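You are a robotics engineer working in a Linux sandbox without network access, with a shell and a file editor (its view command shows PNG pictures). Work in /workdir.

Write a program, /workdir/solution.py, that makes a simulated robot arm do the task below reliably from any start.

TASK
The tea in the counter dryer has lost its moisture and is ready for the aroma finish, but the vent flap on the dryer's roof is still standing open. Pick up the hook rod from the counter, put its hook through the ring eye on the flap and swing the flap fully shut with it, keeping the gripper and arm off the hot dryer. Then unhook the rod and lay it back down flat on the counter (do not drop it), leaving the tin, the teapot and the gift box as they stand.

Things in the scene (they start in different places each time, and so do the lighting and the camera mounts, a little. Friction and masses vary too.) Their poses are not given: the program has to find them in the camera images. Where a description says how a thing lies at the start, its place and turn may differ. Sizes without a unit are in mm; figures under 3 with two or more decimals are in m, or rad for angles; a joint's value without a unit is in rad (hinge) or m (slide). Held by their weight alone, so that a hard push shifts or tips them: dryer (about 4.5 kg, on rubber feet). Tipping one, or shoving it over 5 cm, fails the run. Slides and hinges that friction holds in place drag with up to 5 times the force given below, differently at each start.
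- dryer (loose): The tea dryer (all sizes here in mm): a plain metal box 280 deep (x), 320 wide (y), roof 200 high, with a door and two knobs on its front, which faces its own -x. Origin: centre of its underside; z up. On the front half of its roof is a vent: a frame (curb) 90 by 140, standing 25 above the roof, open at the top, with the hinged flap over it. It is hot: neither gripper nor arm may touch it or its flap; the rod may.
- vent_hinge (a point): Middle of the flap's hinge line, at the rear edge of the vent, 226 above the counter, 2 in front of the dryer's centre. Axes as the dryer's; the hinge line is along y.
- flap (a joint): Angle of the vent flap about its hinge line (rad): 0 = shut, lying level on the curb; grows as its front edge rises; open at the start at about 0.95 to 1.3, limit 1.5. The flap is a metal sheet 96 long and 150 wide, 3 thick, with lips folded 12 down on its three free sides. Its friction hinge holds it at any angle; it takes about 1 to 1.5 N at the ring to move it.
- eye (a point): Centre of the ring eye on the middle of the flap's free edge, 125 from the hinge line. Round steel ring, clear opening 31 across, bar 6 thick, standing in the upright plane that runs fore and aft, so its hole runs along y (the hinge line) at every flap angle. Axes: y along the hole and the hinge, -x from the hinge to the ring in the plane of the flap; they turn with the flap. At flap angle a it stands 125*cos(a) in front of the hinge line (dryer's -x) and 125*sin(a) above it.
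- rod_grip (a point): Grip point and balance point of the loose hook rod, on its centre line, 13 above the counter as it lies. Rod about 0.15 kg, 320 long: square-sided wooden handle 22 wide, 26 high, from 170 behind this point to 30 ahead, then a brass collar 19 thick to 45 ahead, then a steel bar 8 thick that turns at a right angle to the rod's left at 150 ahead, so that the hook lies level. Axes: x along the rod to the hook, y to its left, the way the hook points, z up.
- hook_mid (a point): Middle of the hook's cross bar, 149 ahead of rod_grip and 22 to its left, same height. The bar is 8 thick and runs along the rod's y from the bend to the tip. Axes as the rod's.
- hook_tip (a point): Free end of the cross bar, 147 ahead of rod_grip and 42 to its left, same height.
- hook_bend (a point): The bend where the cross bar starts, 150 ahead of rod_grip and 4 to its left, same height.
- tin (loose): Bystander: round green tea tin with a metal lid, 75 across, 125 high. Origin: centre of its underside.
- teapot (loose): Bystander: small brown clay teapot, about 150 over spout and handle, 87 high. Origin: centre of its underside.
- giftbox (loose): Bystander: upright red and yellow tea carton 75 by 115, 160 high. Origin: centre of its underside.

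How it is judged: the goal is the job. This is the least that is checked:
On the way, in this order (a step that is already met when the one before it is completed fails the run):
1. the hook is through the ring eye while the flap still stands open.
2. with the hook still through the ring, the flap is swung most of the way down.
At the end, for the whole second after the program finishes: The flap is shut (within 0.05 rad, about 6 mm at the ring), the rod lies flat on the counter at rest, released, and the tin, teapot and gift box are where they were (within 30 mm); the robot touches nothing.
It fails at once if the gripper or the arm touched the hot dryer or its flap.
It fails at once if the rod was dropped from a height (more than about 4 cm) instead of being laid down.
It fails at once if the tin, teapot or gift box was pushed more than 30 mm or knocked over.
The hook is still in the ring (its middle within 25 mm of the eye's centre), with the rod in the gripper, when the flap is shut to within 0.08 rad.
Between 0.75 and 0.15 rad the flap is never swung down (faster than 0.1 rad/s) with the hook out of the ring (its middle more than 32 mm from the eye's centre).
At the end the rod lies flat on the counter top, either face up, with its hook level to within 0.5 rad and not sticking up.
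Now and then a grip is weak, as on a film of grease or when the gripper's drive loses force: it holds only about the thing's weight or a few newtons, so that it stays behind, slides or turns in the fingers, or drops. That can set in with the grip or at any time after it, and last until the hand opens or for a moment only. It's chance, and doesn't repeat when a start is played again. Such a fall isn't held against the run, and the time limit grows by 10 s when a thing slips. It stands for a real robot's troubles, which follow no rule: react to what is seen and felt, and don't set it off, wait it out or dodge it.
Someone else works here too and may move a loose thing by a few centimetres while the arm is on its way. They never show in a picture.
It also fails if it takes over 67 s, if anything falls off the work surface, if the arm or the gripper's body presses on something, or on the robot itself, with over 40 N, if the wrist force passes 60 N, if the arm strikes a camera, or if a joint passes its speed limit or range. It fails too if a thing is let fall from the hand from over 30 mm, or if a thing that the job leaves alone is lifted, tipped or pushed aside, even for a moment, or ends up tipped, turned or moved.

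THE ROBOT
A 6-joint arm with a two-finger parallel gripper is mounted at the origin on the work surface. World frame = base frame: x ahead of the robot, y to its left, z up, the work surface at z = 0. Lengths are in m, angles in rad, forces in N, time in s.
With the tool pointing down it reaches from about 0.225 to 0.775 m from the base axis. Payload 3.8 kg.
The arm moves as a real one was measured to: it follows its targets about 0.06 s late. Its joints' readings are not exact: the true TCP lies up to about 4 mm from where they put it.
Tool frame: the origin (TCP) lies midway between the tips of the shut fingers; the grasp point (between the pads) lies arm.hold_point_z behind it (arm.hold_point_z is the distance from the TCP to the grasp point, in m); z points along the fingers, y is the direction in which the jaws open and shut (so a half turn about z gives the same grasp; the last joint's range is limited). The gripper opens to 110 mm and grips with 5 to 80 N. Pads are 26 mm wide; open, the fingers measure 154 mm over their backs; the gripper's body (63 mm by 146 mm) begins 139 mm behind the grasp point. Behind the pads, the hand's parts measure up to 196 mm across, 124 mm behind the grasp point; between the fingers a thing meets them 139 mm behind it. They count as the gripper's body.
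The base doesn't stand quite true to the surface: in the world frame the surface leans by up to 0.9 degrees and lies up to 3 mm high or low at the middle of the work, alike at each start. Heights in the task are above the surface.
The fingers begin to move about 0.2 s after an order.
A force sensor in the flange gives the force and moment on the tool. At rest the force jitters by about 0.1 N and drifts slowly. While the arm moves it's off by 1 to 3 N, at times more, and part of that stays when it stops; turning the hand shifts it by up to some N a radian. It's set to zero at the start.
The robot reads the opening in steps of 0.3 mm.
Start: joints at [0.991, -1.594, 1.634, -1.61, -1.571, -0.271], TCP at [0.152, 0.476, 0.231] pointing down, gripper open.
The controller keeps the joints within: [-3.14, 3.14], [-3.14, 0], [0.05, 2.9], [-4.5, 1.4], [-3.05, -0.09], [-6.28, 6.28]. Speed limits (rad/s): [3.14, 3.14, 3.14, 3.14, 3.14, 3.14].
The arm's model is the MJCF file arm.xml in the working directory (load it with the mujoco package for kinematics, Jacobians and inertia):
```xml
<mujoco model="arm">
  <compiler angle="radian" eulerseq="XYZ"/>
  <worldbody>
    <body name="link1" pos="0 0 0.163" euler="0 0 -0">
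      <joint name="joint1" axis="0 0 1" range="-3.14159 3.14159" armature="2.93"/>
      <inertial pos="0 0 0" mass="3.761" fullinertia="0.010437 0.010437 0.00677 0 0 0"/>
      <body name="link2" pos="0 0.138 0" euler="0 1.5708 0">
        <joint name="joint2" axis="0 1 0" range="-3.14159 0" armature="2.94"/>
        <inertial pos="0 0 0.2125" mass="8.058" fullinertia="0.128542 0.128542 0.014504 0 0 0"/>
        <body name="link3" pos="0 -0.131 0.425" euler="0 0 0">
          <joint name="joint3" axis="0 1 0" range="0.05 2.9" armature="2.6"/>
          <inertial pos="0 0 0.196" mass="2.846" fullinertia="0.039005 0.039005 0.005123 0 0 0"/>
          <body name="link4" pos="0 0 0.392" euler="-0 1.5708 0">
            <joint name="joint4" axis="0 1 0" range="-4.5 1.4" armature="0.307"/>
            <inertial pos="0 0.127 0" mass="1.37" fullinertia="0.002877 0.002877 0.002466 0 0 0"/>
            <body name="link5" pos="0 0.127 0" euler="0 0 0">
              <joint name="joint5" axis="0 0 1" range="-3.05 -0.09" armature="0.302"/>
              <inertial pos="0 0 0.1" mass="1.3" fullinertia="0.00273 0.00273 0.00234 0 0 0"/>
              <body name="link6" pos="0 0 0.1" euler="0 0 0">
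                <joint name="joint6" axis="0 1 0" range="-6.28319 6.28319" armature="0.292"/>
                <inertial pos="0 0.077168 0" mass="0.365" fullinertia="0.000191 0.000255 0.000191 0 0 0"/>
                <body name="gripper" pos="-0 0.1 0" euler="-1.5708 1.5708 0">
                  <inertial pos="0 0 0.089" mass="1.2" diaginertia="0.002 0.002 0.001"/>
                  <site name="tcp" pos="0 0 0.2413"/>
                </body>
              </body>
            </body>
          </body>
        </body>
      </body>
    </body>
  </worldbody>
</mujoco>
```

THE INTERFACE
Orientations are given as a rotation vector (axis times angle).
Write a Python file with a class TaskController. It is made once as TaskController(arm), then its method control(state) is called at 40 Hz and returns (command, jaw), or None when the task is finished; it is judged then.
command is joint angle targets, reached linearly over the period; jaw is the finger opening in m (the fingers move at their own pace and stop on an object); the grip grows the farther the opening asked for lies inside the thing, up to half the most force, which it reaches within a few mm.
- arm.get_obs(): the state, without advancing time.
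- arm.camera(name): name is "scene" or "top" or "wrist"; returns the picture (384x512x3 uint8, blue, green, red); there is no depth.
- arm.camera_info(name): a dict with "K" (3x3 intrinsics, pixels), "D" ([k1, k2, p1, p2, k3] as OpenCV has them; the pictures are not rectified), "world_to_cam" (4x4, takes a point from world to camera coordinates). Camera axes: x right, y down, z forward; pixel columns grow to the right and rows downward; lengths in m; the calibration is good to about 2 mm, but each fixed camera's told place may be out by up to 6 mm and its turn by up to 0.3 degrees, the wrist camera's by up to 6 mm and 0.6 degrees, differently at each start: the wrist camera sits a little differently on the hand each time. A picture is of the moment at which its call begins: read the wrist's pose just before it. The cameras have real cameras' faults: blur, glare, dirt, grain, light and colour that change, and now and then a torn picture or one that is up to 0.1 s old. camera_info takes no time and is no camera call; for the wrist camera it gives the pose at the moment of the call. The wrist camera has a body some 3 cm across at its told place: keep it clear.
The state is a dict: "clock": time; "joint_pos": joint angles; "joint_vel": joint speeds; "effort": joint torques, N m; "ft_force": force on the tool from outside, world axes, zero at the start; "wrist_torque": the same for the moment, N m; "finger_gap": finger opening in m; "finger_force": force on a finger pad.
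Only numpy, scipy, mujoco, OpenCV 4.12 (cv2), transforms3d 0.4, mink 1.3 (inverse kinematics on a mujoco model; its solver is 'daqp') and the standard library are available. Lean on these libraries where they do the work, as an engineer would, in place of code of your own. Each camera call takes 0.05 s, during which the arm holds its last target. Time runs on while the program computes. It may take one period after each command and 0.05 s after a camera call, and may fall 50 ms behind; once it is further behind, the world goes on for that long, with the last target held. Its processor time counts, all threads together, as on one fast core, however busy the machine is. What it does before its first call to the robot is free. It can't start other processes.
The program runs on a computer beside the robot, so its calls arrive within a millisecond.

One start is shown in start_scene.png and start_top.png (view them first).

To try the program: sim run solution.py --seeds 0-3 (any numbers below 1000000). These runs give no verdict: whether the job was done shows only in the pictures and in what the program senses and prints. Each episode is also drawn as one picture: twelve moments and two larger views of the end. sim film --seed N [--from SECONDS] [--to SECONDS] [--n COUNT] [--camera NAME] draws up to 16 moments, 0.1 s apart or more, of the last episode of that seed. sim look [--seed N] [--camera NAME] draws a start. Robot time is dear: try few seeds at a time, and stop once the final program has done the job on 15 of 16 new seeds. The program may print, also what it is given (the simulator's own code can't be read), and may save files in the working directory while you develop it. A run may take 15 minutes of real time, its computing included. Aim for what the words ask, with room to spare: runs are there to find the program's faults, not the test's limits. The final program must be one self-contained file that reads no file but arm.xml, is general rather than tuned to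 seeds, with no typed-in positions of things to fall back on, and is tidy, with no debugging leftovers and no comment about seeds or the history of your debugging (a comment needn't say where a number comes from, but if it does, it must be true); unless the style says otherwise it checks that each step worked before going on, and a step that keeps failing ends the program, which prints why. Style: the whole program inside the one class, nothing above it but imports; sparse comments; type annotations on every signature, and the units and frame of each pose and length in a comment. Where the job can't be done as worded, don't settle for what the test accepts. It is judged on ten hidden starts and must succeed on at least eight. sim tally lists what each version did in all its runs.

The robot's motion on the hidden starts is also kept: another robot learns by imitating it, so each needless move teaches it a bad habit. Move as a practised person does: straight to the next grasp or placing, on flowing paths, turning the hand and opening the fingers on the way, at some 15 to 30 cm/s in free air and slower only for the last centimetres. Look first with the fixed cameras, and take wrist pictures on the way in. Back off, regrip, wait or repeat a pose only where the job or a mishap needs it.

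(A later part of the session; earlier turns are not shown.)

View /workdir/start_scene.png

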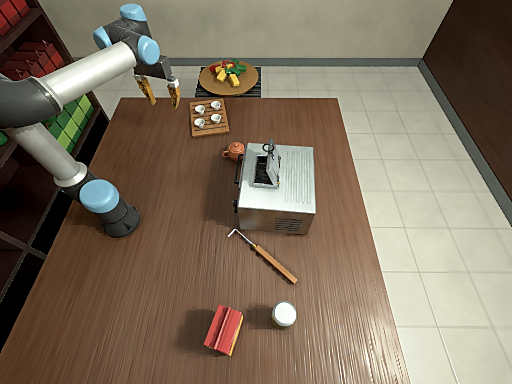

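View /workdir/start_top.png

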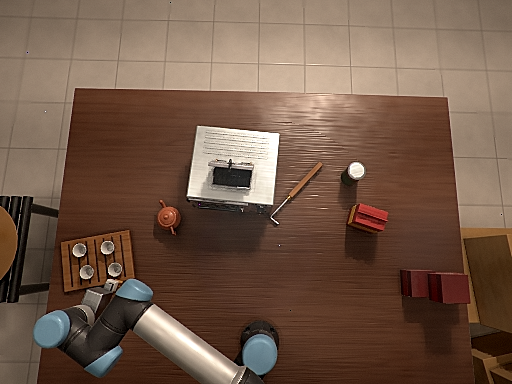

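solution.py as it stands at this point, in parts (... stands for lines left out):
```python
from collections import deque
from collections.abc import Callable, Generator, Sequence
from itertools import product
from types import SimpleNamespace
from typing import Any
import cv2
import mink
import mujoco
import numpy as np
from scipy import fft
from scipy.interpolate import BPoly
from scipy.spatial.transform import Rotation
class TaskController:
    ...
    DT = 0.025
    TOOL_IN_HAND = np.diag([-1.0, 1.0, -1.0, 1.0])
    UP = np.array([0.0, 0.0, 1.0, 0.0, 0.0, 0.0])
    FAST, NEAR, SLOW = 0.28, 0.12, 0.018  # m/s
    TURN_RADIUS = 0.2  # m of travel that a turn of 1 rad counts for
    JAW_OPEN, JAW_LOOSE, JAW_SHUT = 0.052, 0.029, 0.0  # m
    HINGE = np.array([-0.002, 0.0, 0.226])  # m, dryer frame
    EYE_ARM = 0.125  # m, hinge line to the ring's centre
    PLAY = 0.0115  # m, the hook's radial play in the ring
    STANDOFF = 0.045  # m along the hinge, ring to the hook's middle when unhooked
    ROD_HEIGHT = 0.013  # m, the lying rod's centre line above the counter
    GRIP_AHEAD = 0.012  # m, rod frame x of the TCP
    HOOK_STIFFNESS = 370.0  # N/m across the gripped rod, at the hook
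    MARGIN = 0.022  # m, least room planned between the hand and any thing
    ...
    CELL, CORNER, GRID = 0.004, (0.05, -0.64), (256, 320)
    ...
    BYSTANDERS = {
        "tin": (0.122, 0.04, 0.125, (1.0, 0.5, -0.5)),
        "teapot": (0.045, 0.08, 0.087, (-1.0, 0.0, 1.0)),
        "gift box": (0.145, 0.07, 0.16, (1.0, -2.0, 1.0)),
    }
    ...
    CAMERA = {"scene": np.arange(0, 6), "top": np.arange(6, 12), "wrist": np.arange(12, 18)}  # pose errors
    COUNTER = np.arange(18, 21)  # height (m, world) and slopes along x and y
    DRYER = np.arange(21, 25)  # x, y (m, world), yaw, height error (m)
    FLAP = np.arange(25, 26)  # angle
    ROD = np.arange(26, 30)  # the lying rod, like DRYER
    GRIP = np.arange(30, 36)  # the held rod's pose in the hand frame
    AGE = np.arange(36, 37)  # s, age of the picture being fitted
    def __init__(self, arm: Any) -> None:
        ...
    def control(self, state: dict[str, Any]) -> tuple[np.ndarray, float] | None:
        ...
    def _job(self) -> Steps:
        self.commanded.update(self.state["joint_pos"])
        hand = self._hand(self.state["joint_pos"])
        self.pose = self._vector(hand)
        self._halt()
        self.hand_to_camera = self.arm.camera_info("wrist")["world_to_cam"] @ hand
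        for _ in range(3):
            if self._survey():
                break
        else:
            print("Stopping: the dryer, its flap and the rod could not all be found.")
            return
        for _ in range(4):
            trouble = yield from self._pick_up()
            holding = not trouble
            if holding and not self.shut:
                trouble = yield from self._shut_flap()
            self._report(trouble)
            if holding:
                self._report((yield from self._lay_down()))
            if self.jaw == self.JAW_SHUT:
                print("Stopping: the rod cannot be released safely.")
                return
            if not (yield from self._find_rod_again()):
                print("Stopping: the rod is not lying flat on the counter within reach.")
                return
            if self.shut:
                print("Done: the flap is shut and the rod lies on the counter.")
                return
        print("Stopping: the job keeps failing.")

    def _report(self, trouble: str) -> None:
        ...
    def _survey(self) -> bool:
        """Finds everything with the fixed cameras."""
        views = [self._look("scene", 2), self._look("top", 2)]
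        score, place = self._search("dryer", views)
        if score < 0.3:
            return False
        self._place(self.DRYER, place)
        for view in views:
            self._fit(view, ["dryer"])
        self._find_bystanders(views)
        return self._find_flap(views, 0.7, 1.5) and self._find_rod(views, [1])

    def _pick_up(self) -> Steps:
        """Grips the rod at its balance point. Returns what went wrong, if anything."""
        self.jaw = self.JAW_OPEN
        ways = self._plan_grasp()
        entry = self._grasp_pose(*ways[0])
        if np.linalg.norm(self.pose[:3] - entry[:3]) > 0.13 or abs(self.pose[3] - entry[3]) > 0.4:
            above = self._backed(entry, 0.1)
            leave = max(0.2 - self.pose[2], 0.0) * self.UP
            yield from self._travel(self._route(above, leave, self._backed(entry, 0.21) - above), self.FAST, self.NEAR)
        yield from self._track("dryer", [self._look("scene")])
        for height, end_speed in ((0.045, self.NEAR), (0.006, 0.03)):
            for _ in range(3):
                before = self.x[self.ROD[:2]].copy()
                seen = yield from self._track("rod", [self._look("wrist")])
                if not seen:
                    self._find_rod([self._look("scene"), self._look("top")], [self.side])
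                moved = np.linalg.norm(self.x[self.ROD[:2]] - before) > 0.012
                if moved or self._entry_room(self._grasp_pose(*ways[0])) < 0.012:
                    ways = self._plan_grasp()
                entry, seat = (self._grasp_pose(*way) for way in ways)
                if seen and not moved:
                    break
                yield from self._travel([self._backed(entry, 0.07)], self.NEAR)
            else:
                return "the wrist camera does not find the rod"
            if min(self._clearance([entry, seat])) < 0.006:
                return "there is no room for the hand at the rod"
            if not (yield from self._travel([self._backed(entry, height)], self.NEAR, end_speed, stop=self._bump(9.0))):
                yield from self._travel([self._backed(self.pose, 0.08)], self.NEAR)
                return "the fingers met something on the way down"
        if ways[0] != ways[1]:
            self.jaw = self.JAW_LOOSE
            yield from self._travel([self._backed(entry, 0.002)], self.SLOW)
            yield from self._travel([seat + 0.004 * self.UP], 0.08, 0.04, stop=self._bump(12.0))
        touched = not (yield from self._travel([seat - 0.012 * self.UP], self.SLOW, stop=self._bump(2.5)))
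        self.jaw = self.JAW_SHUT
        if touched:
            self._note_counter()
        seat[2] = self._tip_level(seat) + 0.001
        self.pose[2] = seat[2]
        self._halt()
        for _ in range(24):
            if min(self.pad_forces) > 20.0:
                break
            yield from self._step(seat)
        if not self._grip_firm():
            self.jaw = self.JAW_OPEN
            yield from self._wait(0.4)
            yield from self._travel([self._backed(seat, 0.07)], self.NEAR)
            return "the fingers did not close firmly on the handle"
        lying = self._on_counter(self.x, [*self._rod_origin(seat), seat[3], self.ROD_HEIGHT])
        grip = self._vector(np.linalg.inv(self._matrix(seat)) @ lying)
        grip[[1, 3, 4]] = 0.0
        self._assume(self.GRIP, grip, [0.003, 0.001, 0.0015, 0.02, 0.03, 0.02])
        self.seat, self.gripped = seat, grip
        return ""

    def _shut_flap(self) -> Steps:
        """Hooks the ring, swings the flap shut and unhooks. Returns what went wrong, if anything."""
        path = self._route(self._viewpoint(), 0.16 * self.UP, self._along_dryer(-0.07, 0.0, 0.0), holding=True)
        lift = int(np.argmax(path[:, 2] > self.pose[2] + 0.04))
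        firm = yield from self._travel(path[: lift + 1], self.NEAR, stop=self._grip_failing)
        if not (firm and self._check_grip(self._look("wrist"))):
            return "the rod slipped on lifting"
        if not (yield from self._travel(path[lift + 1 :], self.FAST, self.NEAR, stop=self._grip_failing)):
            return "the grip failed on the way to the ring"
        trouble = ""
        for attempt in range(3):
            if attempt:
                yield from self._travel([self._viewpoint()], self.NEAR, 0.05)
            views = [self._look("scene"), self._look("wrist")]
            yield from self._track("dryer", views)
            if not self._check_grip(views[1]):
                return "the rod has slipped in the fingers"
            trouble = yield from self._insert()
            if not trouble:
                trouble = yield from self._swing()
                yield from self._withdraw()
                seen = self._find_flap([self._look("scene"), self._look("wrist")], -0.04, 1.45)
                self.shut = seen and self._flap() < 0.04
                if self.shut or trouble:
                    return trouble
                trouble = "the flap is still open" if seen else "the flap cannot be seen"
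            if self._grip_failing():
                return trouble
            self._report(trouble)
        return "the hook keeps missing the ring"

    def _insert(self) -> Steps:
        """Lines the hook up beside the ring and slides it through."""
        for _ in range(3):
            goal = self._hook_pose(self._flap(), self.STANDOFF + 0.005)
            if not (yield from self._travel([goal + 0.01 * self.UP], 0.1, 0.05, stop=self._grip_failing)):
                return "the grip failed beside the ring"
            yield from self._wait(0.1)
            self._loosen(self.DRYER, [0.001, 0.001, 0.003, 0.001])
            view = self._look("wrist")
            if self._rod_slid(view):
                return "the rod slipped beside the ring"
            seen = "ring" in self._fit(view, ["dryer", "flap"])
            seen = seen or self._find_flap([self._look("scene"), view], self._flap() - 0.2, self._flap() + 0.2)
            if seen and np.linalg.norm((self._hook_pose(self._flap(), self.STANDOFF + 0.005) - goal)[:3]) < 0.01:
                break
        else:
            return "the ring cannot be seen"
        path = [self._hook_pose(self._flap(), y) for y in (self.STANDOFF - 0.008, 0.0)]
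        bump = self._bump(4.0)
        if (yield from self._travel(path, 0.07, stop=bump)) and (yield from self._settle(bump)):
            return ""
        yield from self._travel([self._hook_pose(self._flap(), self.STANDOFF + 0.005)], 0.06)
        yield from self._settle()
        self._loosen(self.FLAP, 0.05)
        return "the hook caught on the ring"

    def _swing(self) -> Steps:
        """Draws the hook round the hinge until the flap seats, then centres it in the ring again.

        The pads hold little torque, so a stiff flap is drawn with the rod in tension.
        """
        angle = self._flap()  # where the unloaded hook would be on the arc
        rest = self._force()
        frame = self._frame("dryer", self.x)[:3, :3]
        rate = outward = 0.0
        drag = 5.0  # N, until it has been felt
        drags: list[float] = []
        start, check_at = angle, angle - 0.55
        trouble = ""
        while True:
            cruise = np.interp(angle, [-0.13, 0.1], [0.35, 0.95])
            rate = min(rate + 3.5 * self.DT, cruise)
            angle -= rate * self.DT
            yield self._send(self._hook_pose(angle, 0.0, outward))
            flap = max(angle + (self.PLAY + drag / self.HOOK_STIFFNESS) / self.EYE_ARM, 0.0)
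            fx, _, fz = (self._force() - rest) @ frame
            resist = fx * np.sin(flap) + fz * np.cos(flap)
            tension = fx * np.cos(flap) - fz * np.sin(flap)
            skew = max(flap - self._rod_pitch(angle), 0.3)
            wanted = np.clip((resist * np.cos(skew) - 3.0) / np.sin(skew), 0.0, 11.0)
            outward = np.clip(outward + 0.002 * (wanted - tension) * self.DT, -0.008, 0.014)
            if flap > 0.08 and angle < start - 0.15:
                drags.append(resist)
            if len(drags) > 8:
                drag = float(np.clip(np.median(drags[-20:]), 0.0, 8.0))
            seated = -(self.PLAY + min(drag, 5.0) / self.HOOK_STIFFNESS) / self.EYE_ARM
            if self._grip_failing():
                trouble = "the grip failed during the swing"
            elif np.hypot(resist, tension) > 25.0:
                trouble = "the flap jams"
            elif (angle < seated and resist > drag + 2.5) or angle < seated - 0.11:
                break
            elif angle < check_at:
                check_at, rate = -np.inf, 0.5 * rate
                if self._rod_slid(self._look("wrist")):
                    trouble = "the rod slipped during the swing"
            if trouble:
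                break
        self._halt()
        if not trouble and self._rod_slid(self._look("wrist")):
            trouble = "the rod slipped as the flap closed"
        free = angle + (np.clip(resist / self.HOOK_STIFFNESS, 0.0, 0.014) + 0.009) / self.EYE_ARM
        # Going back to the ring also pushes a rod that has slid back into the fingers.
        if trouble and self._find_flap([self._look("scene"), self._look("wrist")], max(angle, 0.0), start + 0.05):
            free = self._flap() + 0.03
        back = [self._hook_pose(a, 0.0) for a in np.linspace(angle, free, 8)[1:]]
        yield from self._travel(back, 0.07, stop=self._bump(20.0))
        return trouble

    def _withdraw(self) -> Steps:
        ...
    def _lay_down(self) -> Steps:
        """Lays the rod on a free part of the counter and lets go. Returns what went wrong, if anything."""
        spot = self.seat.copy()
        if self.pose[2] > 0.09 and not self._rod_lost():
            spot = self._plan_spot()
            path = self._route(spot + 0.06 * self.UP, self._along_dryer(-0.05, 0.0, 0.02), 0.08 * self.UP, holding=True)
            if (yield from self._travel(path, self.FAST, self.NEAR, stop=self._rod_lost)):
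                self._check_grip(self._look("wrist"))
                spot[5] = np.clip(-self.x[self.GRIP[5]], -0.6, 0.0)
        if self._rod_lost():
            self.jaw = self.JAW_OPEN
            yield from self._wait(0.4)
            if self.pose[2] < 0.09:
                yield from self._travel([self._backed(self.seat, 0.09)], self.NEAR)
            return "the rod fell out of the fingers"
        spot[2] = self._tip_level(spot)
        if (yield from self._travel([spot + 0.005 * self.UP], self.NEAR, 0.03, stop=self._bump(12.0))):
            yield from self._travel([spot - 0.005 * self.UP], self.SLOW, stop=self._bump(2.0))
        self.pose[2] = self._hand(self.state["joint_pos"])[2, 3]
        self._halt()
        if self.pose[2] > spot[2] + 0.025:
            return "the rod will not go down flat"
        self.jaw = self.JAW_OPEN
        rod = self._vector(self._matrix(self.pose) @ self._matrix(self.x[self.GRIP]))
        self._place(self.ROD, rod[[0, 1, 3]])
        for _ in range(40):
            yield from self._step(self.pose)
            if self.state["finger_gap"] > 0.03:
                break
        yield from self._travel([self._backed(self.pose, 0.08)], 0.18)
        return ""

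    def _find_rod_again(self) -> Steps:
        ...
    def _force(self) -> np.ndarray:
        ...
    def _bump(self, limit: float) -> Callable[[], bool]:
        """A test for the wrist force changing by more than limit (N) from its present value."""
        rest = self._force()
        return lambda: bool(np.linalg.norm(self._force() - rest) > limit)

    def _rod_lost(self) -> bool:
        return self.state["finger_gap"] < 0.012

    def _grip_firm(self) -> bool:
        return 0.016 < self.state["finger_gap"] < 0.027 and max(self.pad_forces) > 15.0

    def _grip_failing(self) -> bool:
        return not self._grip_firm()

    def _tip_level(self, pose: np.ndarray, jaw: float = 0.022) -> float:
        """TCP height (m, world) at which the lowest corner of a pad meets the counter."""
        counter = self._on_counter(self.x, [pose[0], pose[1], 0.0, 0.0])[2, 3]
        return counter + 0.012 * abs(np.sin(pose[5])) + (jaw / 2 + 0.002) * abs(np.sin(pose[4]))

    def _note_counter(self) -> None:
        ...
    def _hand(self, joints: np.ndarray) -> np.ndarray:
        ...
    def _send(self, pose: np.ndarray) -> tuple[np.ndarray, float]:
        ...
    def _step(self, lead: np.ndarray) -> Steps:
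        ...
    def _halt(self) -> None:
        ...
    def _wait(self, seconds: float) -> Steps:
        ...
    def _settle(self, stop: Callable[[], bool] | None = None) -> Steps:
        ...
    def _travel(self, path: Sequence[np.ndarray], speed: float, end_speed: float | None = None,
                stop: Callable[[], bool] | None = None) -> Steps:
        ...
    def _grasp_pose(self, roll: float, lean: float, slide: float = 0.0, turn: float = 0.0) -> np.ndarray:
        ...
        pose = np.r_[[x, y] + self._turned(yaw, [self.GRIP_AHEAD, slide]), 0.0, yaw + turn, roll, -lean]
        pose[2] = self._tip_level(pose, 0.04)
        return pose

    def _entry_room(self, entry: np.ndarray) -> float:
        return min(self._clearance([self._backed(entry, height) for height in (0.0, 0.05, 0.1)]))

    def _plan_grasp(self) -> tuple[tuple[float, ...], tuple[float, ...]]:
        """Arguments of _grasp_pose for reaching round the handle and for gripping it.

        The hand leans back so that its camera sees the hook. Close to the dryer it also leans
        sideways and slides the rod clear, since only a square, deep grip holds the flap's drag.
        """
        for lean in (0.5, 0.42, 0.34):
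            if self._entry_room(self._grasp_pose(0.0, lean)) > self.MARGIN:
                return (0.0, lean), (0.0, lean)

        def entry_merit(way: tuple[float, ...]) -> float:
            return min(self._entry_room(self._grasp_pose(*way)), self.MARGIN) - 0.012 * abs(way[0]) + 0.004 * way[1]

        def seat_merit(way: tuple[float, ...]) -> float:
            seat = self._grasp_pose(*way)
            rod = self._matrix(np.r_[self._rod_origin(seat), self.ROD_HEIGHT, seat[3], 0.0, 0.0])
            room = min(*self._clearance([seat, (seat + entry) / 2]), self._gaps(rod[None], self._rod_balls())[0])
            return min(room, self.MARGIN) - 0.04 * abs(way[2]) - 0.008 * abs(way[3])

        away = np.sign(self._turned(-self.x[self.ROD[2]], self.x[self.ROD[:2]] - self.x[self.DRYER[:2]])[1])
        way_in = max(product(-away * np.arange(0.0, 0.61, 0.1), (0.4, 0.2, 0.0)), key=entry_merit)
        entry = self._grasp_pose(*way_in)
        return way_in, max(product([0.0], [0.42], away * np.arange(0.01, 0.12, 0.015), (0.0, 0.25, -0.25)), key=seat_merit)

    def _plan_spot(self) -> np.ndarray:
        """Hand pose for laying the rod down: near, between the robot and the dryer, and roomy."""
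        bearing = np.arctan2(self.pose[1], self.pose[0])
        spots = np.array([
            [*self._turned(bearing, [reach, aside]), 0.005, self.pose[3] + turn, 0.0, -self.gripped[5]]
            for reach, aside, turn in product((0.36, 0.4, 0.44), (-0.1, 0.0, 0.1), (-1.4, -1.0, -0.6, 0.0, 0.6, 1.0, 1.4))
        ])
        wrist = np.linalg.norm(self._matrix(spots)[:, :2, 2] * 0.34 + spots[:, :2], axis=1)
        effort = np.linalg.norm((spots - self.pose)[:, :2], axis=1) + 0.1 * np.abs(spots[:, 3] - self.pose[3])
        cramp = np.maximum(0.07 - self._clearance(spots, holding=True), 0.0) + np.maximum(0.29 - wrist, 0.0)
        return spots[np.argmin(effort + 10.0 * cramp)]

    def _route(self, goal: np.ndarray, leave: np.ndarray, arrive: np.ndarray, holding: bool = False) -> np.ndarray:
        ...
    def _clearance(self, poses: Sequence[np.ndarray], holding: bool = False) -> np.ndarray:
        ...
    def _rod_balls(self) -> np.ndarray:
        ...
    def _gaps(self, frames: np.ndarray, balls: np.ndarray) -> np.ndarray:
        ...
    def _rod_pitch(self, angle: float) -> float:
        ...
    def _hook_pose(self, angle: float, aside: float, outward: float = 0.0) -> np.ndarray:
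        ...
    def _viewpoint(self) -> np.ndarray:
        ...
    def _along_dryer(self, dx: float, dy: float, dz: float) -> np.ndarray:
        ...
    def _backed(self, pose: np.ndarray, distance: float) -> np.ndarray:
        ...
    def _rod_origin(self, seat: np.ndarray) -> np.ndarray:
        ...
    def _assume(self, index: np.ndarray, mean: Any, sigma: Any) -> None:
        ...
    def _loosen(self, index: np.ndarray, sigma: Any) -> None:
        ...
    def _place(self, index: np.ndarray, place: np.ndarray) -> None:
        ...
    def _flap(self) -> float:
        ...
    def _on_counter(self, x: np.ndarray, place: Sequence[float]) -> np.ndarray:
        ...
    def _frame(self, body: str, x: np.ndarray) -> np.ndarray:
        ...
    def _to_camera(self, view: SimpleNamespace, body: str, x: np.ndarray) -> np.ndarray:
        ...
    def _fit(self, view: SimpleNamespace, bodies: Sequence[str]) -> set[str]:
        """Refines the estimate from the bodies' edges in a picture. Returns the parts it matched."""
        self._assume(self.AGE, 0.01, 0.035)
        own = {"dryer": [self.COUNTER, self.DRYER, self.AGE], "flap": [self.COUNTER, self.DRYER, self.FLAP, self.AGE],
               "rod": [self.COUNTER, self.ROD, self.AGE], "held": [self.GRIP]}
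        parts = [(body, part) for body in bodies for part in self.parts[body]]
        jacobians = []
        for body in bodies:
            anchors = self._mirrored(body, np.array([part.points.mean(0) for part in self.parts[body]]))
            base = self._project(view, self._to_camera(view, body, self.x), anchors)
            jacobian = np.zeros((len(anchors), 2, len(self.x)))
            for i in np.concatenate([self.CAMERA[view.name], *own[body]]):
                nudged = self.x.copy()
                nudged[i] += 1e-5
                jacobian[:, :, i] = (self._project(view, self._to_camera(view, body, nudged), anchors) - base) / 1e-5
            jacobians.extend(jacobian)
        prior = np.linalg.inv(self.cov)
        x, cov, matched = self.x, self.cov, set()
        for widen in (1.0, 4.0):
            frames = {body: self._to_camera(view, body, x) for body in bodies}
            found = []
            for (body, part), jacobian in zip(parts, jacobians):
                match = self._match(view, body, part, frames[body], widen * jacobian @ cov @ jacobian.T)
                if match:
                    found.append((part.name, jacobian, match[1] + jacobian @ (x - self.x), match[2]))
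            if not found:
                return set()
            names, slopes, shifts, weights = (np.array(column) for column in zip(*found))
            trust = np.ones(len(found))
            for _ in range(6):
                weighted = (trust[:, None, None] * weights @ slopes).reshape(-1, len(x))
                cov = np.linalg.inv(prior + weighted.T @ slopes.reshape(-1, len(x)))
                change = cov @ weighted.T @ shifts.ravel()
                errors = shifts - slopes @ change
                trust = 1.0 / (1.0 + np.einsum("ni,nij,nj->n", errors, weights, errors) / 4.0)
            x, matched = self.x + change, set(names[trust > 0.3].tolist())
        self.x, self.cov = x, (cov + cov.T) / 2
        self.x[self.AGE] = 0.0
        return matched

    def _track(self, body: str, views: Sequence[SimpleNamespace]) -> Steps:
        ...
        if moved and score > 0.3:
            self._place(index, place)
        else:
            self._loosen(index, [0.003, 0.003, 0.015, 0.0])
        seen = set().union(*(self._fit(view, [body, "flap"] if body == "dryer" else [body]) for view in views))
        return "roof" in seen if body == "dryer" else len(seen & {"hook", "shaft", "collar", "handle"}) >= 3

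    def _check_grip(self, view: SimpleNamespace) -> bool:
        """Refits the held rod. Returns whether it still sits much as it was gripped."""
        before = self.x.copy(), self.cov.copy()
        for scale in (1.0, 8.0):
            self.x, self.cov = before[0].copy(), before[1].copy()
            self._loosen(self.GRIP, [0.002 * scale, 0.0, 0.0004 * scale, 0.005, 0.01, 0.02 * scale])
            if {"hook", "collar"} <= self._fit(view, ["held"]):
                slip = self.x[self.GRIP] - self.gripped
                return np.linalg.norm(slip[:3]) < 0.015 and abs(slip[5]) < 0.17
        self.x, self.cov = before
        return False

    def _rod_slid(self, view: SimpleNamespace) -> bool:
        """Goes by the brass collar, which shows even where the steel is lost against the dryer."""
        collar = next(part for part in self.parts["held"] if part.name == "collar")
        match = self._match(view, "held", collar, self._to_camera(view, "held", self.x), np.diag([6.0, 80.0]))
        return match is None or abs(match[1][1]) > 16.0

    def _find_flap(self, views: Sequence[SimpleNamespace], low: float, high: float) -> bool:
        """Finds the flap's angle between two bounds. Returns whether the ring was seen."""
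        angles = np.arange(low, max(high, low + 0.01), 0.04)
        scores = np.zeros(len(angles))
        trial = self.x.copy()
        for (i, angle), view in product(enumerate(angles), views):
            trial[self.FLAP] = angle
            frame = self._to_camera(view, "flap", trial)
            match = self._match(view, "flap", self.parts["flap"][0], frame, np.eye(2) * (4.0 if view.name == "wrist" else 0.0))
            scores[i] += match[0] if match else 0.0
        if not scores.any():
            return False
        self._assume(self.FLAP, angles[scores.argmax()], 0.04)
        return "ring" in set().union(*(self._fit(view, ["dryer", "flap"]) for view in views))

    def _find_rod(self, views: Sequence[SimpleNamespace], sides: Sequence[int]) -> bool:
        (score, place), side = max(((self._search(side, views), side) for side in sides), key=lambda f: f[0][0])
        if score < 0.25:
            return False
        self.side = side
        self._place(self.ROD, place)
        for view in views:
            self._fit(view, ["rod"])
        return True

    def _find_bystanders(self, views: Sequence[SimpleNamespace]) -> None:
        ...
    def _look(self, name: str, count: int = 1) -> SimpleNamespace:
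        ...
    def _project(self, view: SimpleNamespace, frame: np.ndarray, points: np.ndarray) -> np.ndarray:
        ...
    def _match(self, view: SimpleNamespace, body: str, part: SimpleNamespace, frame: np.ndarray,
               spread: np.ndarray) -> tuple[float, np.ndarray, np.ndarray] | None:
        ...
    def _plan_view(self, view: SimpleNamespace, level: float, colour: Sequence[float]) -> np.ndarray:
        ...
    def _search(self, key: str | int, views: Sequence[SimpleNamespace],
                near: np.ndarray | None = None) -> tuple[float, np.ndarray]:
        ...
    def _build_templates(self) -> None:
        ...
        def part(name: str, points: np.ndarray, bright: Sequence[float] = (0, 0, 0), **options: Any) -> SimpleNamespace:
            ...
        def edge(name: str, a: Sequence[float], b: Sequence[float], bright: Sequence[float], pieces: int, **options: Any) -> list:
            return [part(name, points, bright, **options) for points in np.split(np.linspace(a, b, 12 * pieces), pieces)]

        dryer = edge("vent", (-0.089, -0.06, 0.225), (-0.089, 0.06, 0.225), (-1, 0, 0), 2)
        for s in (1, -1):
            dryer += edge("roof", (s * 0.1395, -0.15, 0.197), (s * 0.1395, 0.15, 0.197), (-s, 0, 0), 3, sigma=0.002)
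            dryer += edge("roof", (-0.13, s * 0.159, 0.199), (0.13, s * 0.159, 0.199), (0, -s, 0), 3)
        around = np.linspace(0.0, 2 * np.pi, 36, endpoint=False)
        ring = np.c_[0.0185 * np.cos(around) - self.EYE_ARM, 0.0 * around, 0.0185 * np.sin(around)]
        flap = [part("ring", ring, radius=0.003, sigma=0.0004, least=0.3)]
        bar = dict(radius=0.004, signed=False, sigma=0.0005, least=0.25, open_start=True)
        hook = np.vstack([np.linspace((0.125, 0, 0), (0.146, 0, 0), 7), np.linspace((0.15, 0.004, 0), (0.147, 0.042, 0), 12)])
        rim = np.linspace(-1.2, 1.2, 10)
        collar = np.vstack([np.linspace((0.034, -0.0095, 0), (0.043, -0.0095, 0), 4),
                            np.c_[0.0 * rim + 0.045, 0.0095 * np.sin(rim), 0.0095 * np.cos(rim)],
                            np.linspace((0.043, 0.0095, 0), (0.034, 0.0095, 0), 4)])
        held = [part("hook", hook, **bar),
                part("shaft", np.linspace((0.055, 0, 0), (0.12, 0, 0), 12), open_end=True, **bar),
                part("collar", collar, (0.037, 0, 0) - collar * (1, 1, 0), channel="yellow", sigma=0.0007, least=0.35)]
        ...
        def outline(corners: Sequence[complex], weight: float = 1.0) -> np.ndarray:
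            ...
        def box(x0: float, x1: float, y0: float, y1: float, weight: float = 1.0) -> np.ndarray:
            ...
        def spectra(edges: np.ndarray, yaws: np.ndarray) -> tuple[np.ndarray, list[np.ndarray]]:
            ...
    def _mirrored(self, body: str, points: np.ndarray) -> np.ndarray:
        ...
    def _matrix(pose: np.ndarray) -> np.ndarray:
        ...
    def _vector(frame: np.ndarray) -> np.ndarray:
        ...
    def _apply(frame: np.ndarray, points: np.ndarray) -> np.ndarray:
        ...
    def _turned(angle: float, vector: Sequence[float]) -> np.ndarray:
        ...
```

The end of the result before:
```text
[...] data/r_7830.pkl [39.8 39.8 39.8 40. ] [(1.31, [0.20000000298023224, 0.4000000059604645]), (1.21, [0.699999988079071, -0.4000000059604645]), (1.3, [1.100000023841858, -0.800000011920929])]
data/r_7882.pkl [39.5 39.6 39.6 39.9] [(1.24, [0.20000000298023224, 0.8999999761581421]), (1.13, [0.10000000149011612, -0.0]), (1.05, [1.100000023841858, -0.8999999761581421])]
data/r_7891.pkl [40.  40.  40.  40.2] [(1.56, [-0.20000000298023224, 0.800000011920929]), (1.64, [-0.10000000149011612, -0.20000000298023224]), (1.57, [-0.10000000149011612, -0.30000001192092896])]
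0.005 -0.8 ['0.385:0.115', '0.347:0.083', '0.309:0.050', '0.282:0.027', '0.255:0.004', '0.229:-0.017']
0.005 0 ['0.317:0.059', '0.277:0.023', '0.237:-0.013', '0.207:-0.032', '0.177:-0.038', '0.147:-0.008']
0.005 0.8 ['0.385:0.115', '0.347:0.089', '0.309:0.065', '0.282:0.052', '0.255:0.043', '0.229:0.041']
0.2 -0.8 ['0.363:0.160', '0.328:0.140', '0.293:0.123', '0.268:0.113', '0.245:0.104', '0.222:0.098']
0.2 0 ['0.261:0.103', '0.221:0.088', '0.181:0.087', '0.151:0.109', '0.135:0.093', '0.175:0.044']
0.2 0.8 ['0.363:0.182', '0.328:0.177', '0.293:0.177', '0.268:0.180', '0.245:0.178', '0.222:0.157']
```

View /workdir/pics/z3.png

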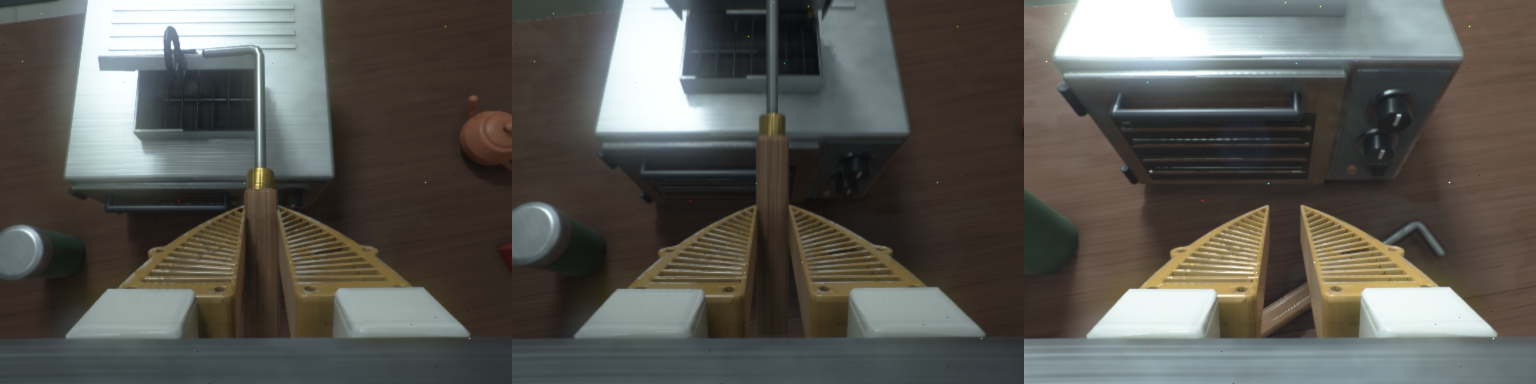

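```bash
cd /workdir; python - <<'E'
s=open('solution.py').read()
def rep(a,b):
    global s
    assert s.count(a)==1,(s.count(a),a);s=s.replace(a,b)
def block(a,b,new):
    global s
    i=s.index(a);j=s.index(b,i);s=s[:i]+new+s[j:]
# grip checks: second picture before raising the alarm
block("    def _check_grip","    def _find_flap",'''    def _check_grip(self, view: SimpleNamespace | None = None) -> bool:
        """Refits the held rod, from a second picture if need be. Returns whether it sits as gripped."""
        x, cov = self.x, self.cov
        for scale, fresh in ((1.0, view is None), (8.0, False), (8.0, True)):
            view = self._look("wrist") if fresh else view
            self.x, self.cov = x.copy(), cov.copy()
            self._loosen(self.GRIP, [0.002 * scale, 0.0, 0.0004 * scale, 0.005, 0.01, 0.02 * scale])
            if {"hook", "collar"} <= self._fit(view, ["held"]):
                slip = self.x[self.GRIP] - self.gripped
                return np.linalg.norm(slip[:3]) < 0.015 and abs(slip[5]) < 0.17
        self.x, self.cov = x, cov
        return False

    def _rod_slid(self, view: SimpleNamespace) -> bool:
        """Goes by the brass collar, which shows even where the steel is lost against the dryer."""
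        collar = next(part for part in self.parts["held"] if part.name == "collar")
        for again in (False, True):
            view = self._look("wrist") if again else view
            match = self._match(view, "held", collar, self._to_camera(view, "held", self.x), np.diag([6.0, 80.0]))
            if match and abs(match[1][1]) < 16.0:
                return False
        return True

''')
rep('channel="yellow", sigma=0.0007, least=0.35','channel="yellow", sigma=0.0007, least=0.52')
rep('''        firm = yield from self._travel(path[: lift + 1], self.NEAR, stop=self._grip_failing)
        if not (firm and self._check_grip(self._look("wrist"))):
            return "the rod slipped on lifting"
''','''        squeeze = min(self.pad_forces)
        yield from self._travel(path[: lift + 1], self.NEAR, stop=self._grip_failing)
        if self._grip_failing() or max(self.pad_forces) < 0.7 * squeeze or not self._check_grip():
            return "the grip gave way on lifting"
''')
rep('self._check_grip(self._look("wrist"))\n                spot[5] = np.clip(-self.x[self.GRIP[5]], -0.6, 0.0)','self._check_grip()\n                spot[5] = np.clip(-self.x[self.GRIP[5]], spot[5] - 0.05, 0.0)')
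rep('''        if not self._grip_firm():
            self.jaw''','''        if self._grip_failing():
            self.jaw''')
block("    def _grip_firm","    def _tip_level",'''    def _grip_failing(self) -> bool:
        return not 0.016 < self.state["finger_gap"] < 0.027 or max(self.pad_forces) < 15.0

''')
rep('''            seen = "ring" in self._fit(view, ["dryer", "flap"])
            seen = seen or self._find_flap([self._look("scene"), view], self._flap() - 0.2, self._flap() + 0.2)
''','''            bounds = max(self._flap() - 0.24, 0.0), self._flap() + 0.25
            seen = self._find_flap([view], *bounds) or self._find_flap([self._look("scene"), view], *bounds)
''')
rep('''        self._halt()
        if not trouble and self._rod_slid''','''        self._halt()
        if self._rod_lost():
            return trouble
        if not trouble and self._rod_slid''')
rep('''                yield from self._withdraw()
''','''                if not self._rod_lost():
                    yield from self._withdraw()
''')
rep('''        for lean in (0.5, 0.42, 0.34):
''','''        leans = [lean for lean in (0.5, 0.42, 0.34, 0.25) if self._wrist_room(self._grasp_pose(0.0, lean)) > 0.0] or [0.15]
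        for lean in [lean for lean in leans if lean > 0.3] or leans:
''')
rep("product([0.0], [0.42], away * np.arange(0.01, 0.12, 0.015), (0.0, 0.25, -0.25)), key=seat_merit)","product([0.0], [lean], away * np.arange(0.01, 0.12, 0.015), (0.0, 0.25, -0.25)), key=seat_merit)")
rep('''        way_in = max(product(-away * np.arange(0.0, 0.61, 0.1), (0.4, 0.2, 0.0)), key=entry_merit)
''','''        lean = min(leans[0], 0.42)
        way_in = max(product(-away * np.arange(0.0, 0.61, 0.1), (lean, lean / 2, 0.0)), key=entry_merit)
''')
rep('''        wrist = np.linalg.norm(self._matrix(spots)[:, :2, 2] * 0.34 + spots[:, :2], axis=1)
''','')
rep("np.maximum(0.29 - wrist, 0.0)","np.maximum(0.015 - self._wrist_room(spots), 0.0)")
rep('''    def _plan_grasp(''','''    def _wrist_room(self, poses: np.ndarray) -> np.ndarray:
        """How much nearer (m) the wrist may come to the shoulder, with the hand down at the counter."""
        return np.linalg.norm(poses[..., :2] + 0.34 * self._matrix(poses)[..., :2, 2], axis=-1) - 0.28

    def _plan_grasp(''')
rep('''        self._find_bystanders(views)
        return self._find_flap(views, 0.7, 1.5) and self._find_rod(views, [1])''','''        self._find_bystanders(views)
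        return self._find_flap(views, 0.85, 1.45) and self._find_rod(views, [1])''')
rep('''        for _ in range(3):
            if self._survey():
                break
''','''        for _ in range(6):
            if self._survey():
                break
            yield from self._wait(0.3)
''')
rep('''        for view in views:
            self._fit(view, ["rod"])
        return True''','''        return len(set().union(*(self._fit(view, ["rod"]) for view in views))) >= 3''')
open('solution.py','w').write(s)
E
OMP_NUM_THREADS=1 python off.py | cut -d' ' -f1,2 | tr '\n' ' '; python mk.py; sim run dbg.py --seeds 11-13 | grep -v drawn; sim run dbg.py --seeds 20-24 | grep -v drawn
```

```text
0 True 1 True 2 True 3 True 4 True 5 True 6 True 7 True 8 True 9 True 10 True 11 True 12 True 13 True 14 True 15 True 16 True 17 True 18 True 19 True seed 11: ran (17.37 s, 0.14 s of it while the program computed)
  peaks (forces smoothed over 0.04 s; joint_speed as a share of its limit): {'wrist_N': 6.8, 'joint_speed': 0.73}
  printed:
    Done: the flap is shut and the rod lies on the counter.
    data/r_7417.pkl flap0 1.14 end 0.008 
seed 12: ran (18.17 s, 0.17 s of it while the program computed)
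  peaks (forces smoothed over 0.04 s; joint_speed as a share of its limit): {'wrist_N': 8.46, 'joint_speed': 0.31}
  printed:
    Done: the flap is shut and the rod lies on the counter.
    data/r_7144.pkl flap0 1.28 end 0.016 
seed 13: ran (22.66 s, 0.16 s of it while the program computed)
  peaks (forces smoothed over 0.04 s; joint_speed as a share of its limit): {'wrist_N': 6.94, 'joint_speed': 0.72}; upsets: ['rod was moved 32 mm at 1.4 s']
  printed:
    Mishap at 5.9 s: the grip gave way on lifting.
    Done: the flap is shut and the rod lies on the counter.
    data/r_7263.pkl flap0 1.22 end 0.008 
3 run
seed 20: ran (18.07 s, 0.14 s of it while the program computed)
  peaks (forces smoothed over 0.04 s; joint_speed as a share of its limit): {'wrist_N': 14.84, 'joint_speed': 0.75}; upsets: ['rod was moved 26 mm at 2.2 s']
  printed:
    Done: the flap is shut and the rod lies on the counter.
    data/r_7602.pkl flap0 1.16 end 0.004 
seed 21: ran (19.67 s, 0.17 s of it while the program computed)
  peaks (forces smoothed over 0.04 s; joint_speed as a share of its limit): {'wrist_N': 12.42, 'joint_speed': 0.69}
  printed:
    Done: the flap is shut and the rod lies on the counter.
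    data/r_7509.pkl flap0 1.18 end 0.001 
seed 22: ran (17.17 s, 0.14 s of it while the program computed)
  peaks (forces smoothed over 0.04 s; joint_speed as a share of its limit): {'wrist_N': 17.3, 'joint_speed': 0.69}
  printed:
    Done: the flap is shut and the rod lies on the counter.
    data/r_6895.pkl flap0 1.01 end 0.000 
seed 23: ran (17.48 s, 0.16 s of it while the program computed)
  peaks (forces smoothed over 0.04 s; joint_speed as a share of its limit): {'wrist_N': 7.37, 'joint_speed': 0.72}; upsets: ['rod was moved 27 mm at 1.6 s']
  printed:
    Done: the flap is shut and the rod lies on the counter.
    data/r_7823.pkl flap0 1.18 end 0.002 
seed 24: ran (19.53 s, 0.13 s of it while the program computed)
  peaks (forces smoothed over 0.04 s; joint_speed as a share of its limit): {'wrist_N': 12.03, 'joint_speed': 0.72}; upsets: ['rod was moved 35 mm at 2.2 s']
  printed:
    Done: the flap is shut and the rod lies on the counter.
    data/r_7156.pkl flap0 1.11 end 0.017 
5 run
```

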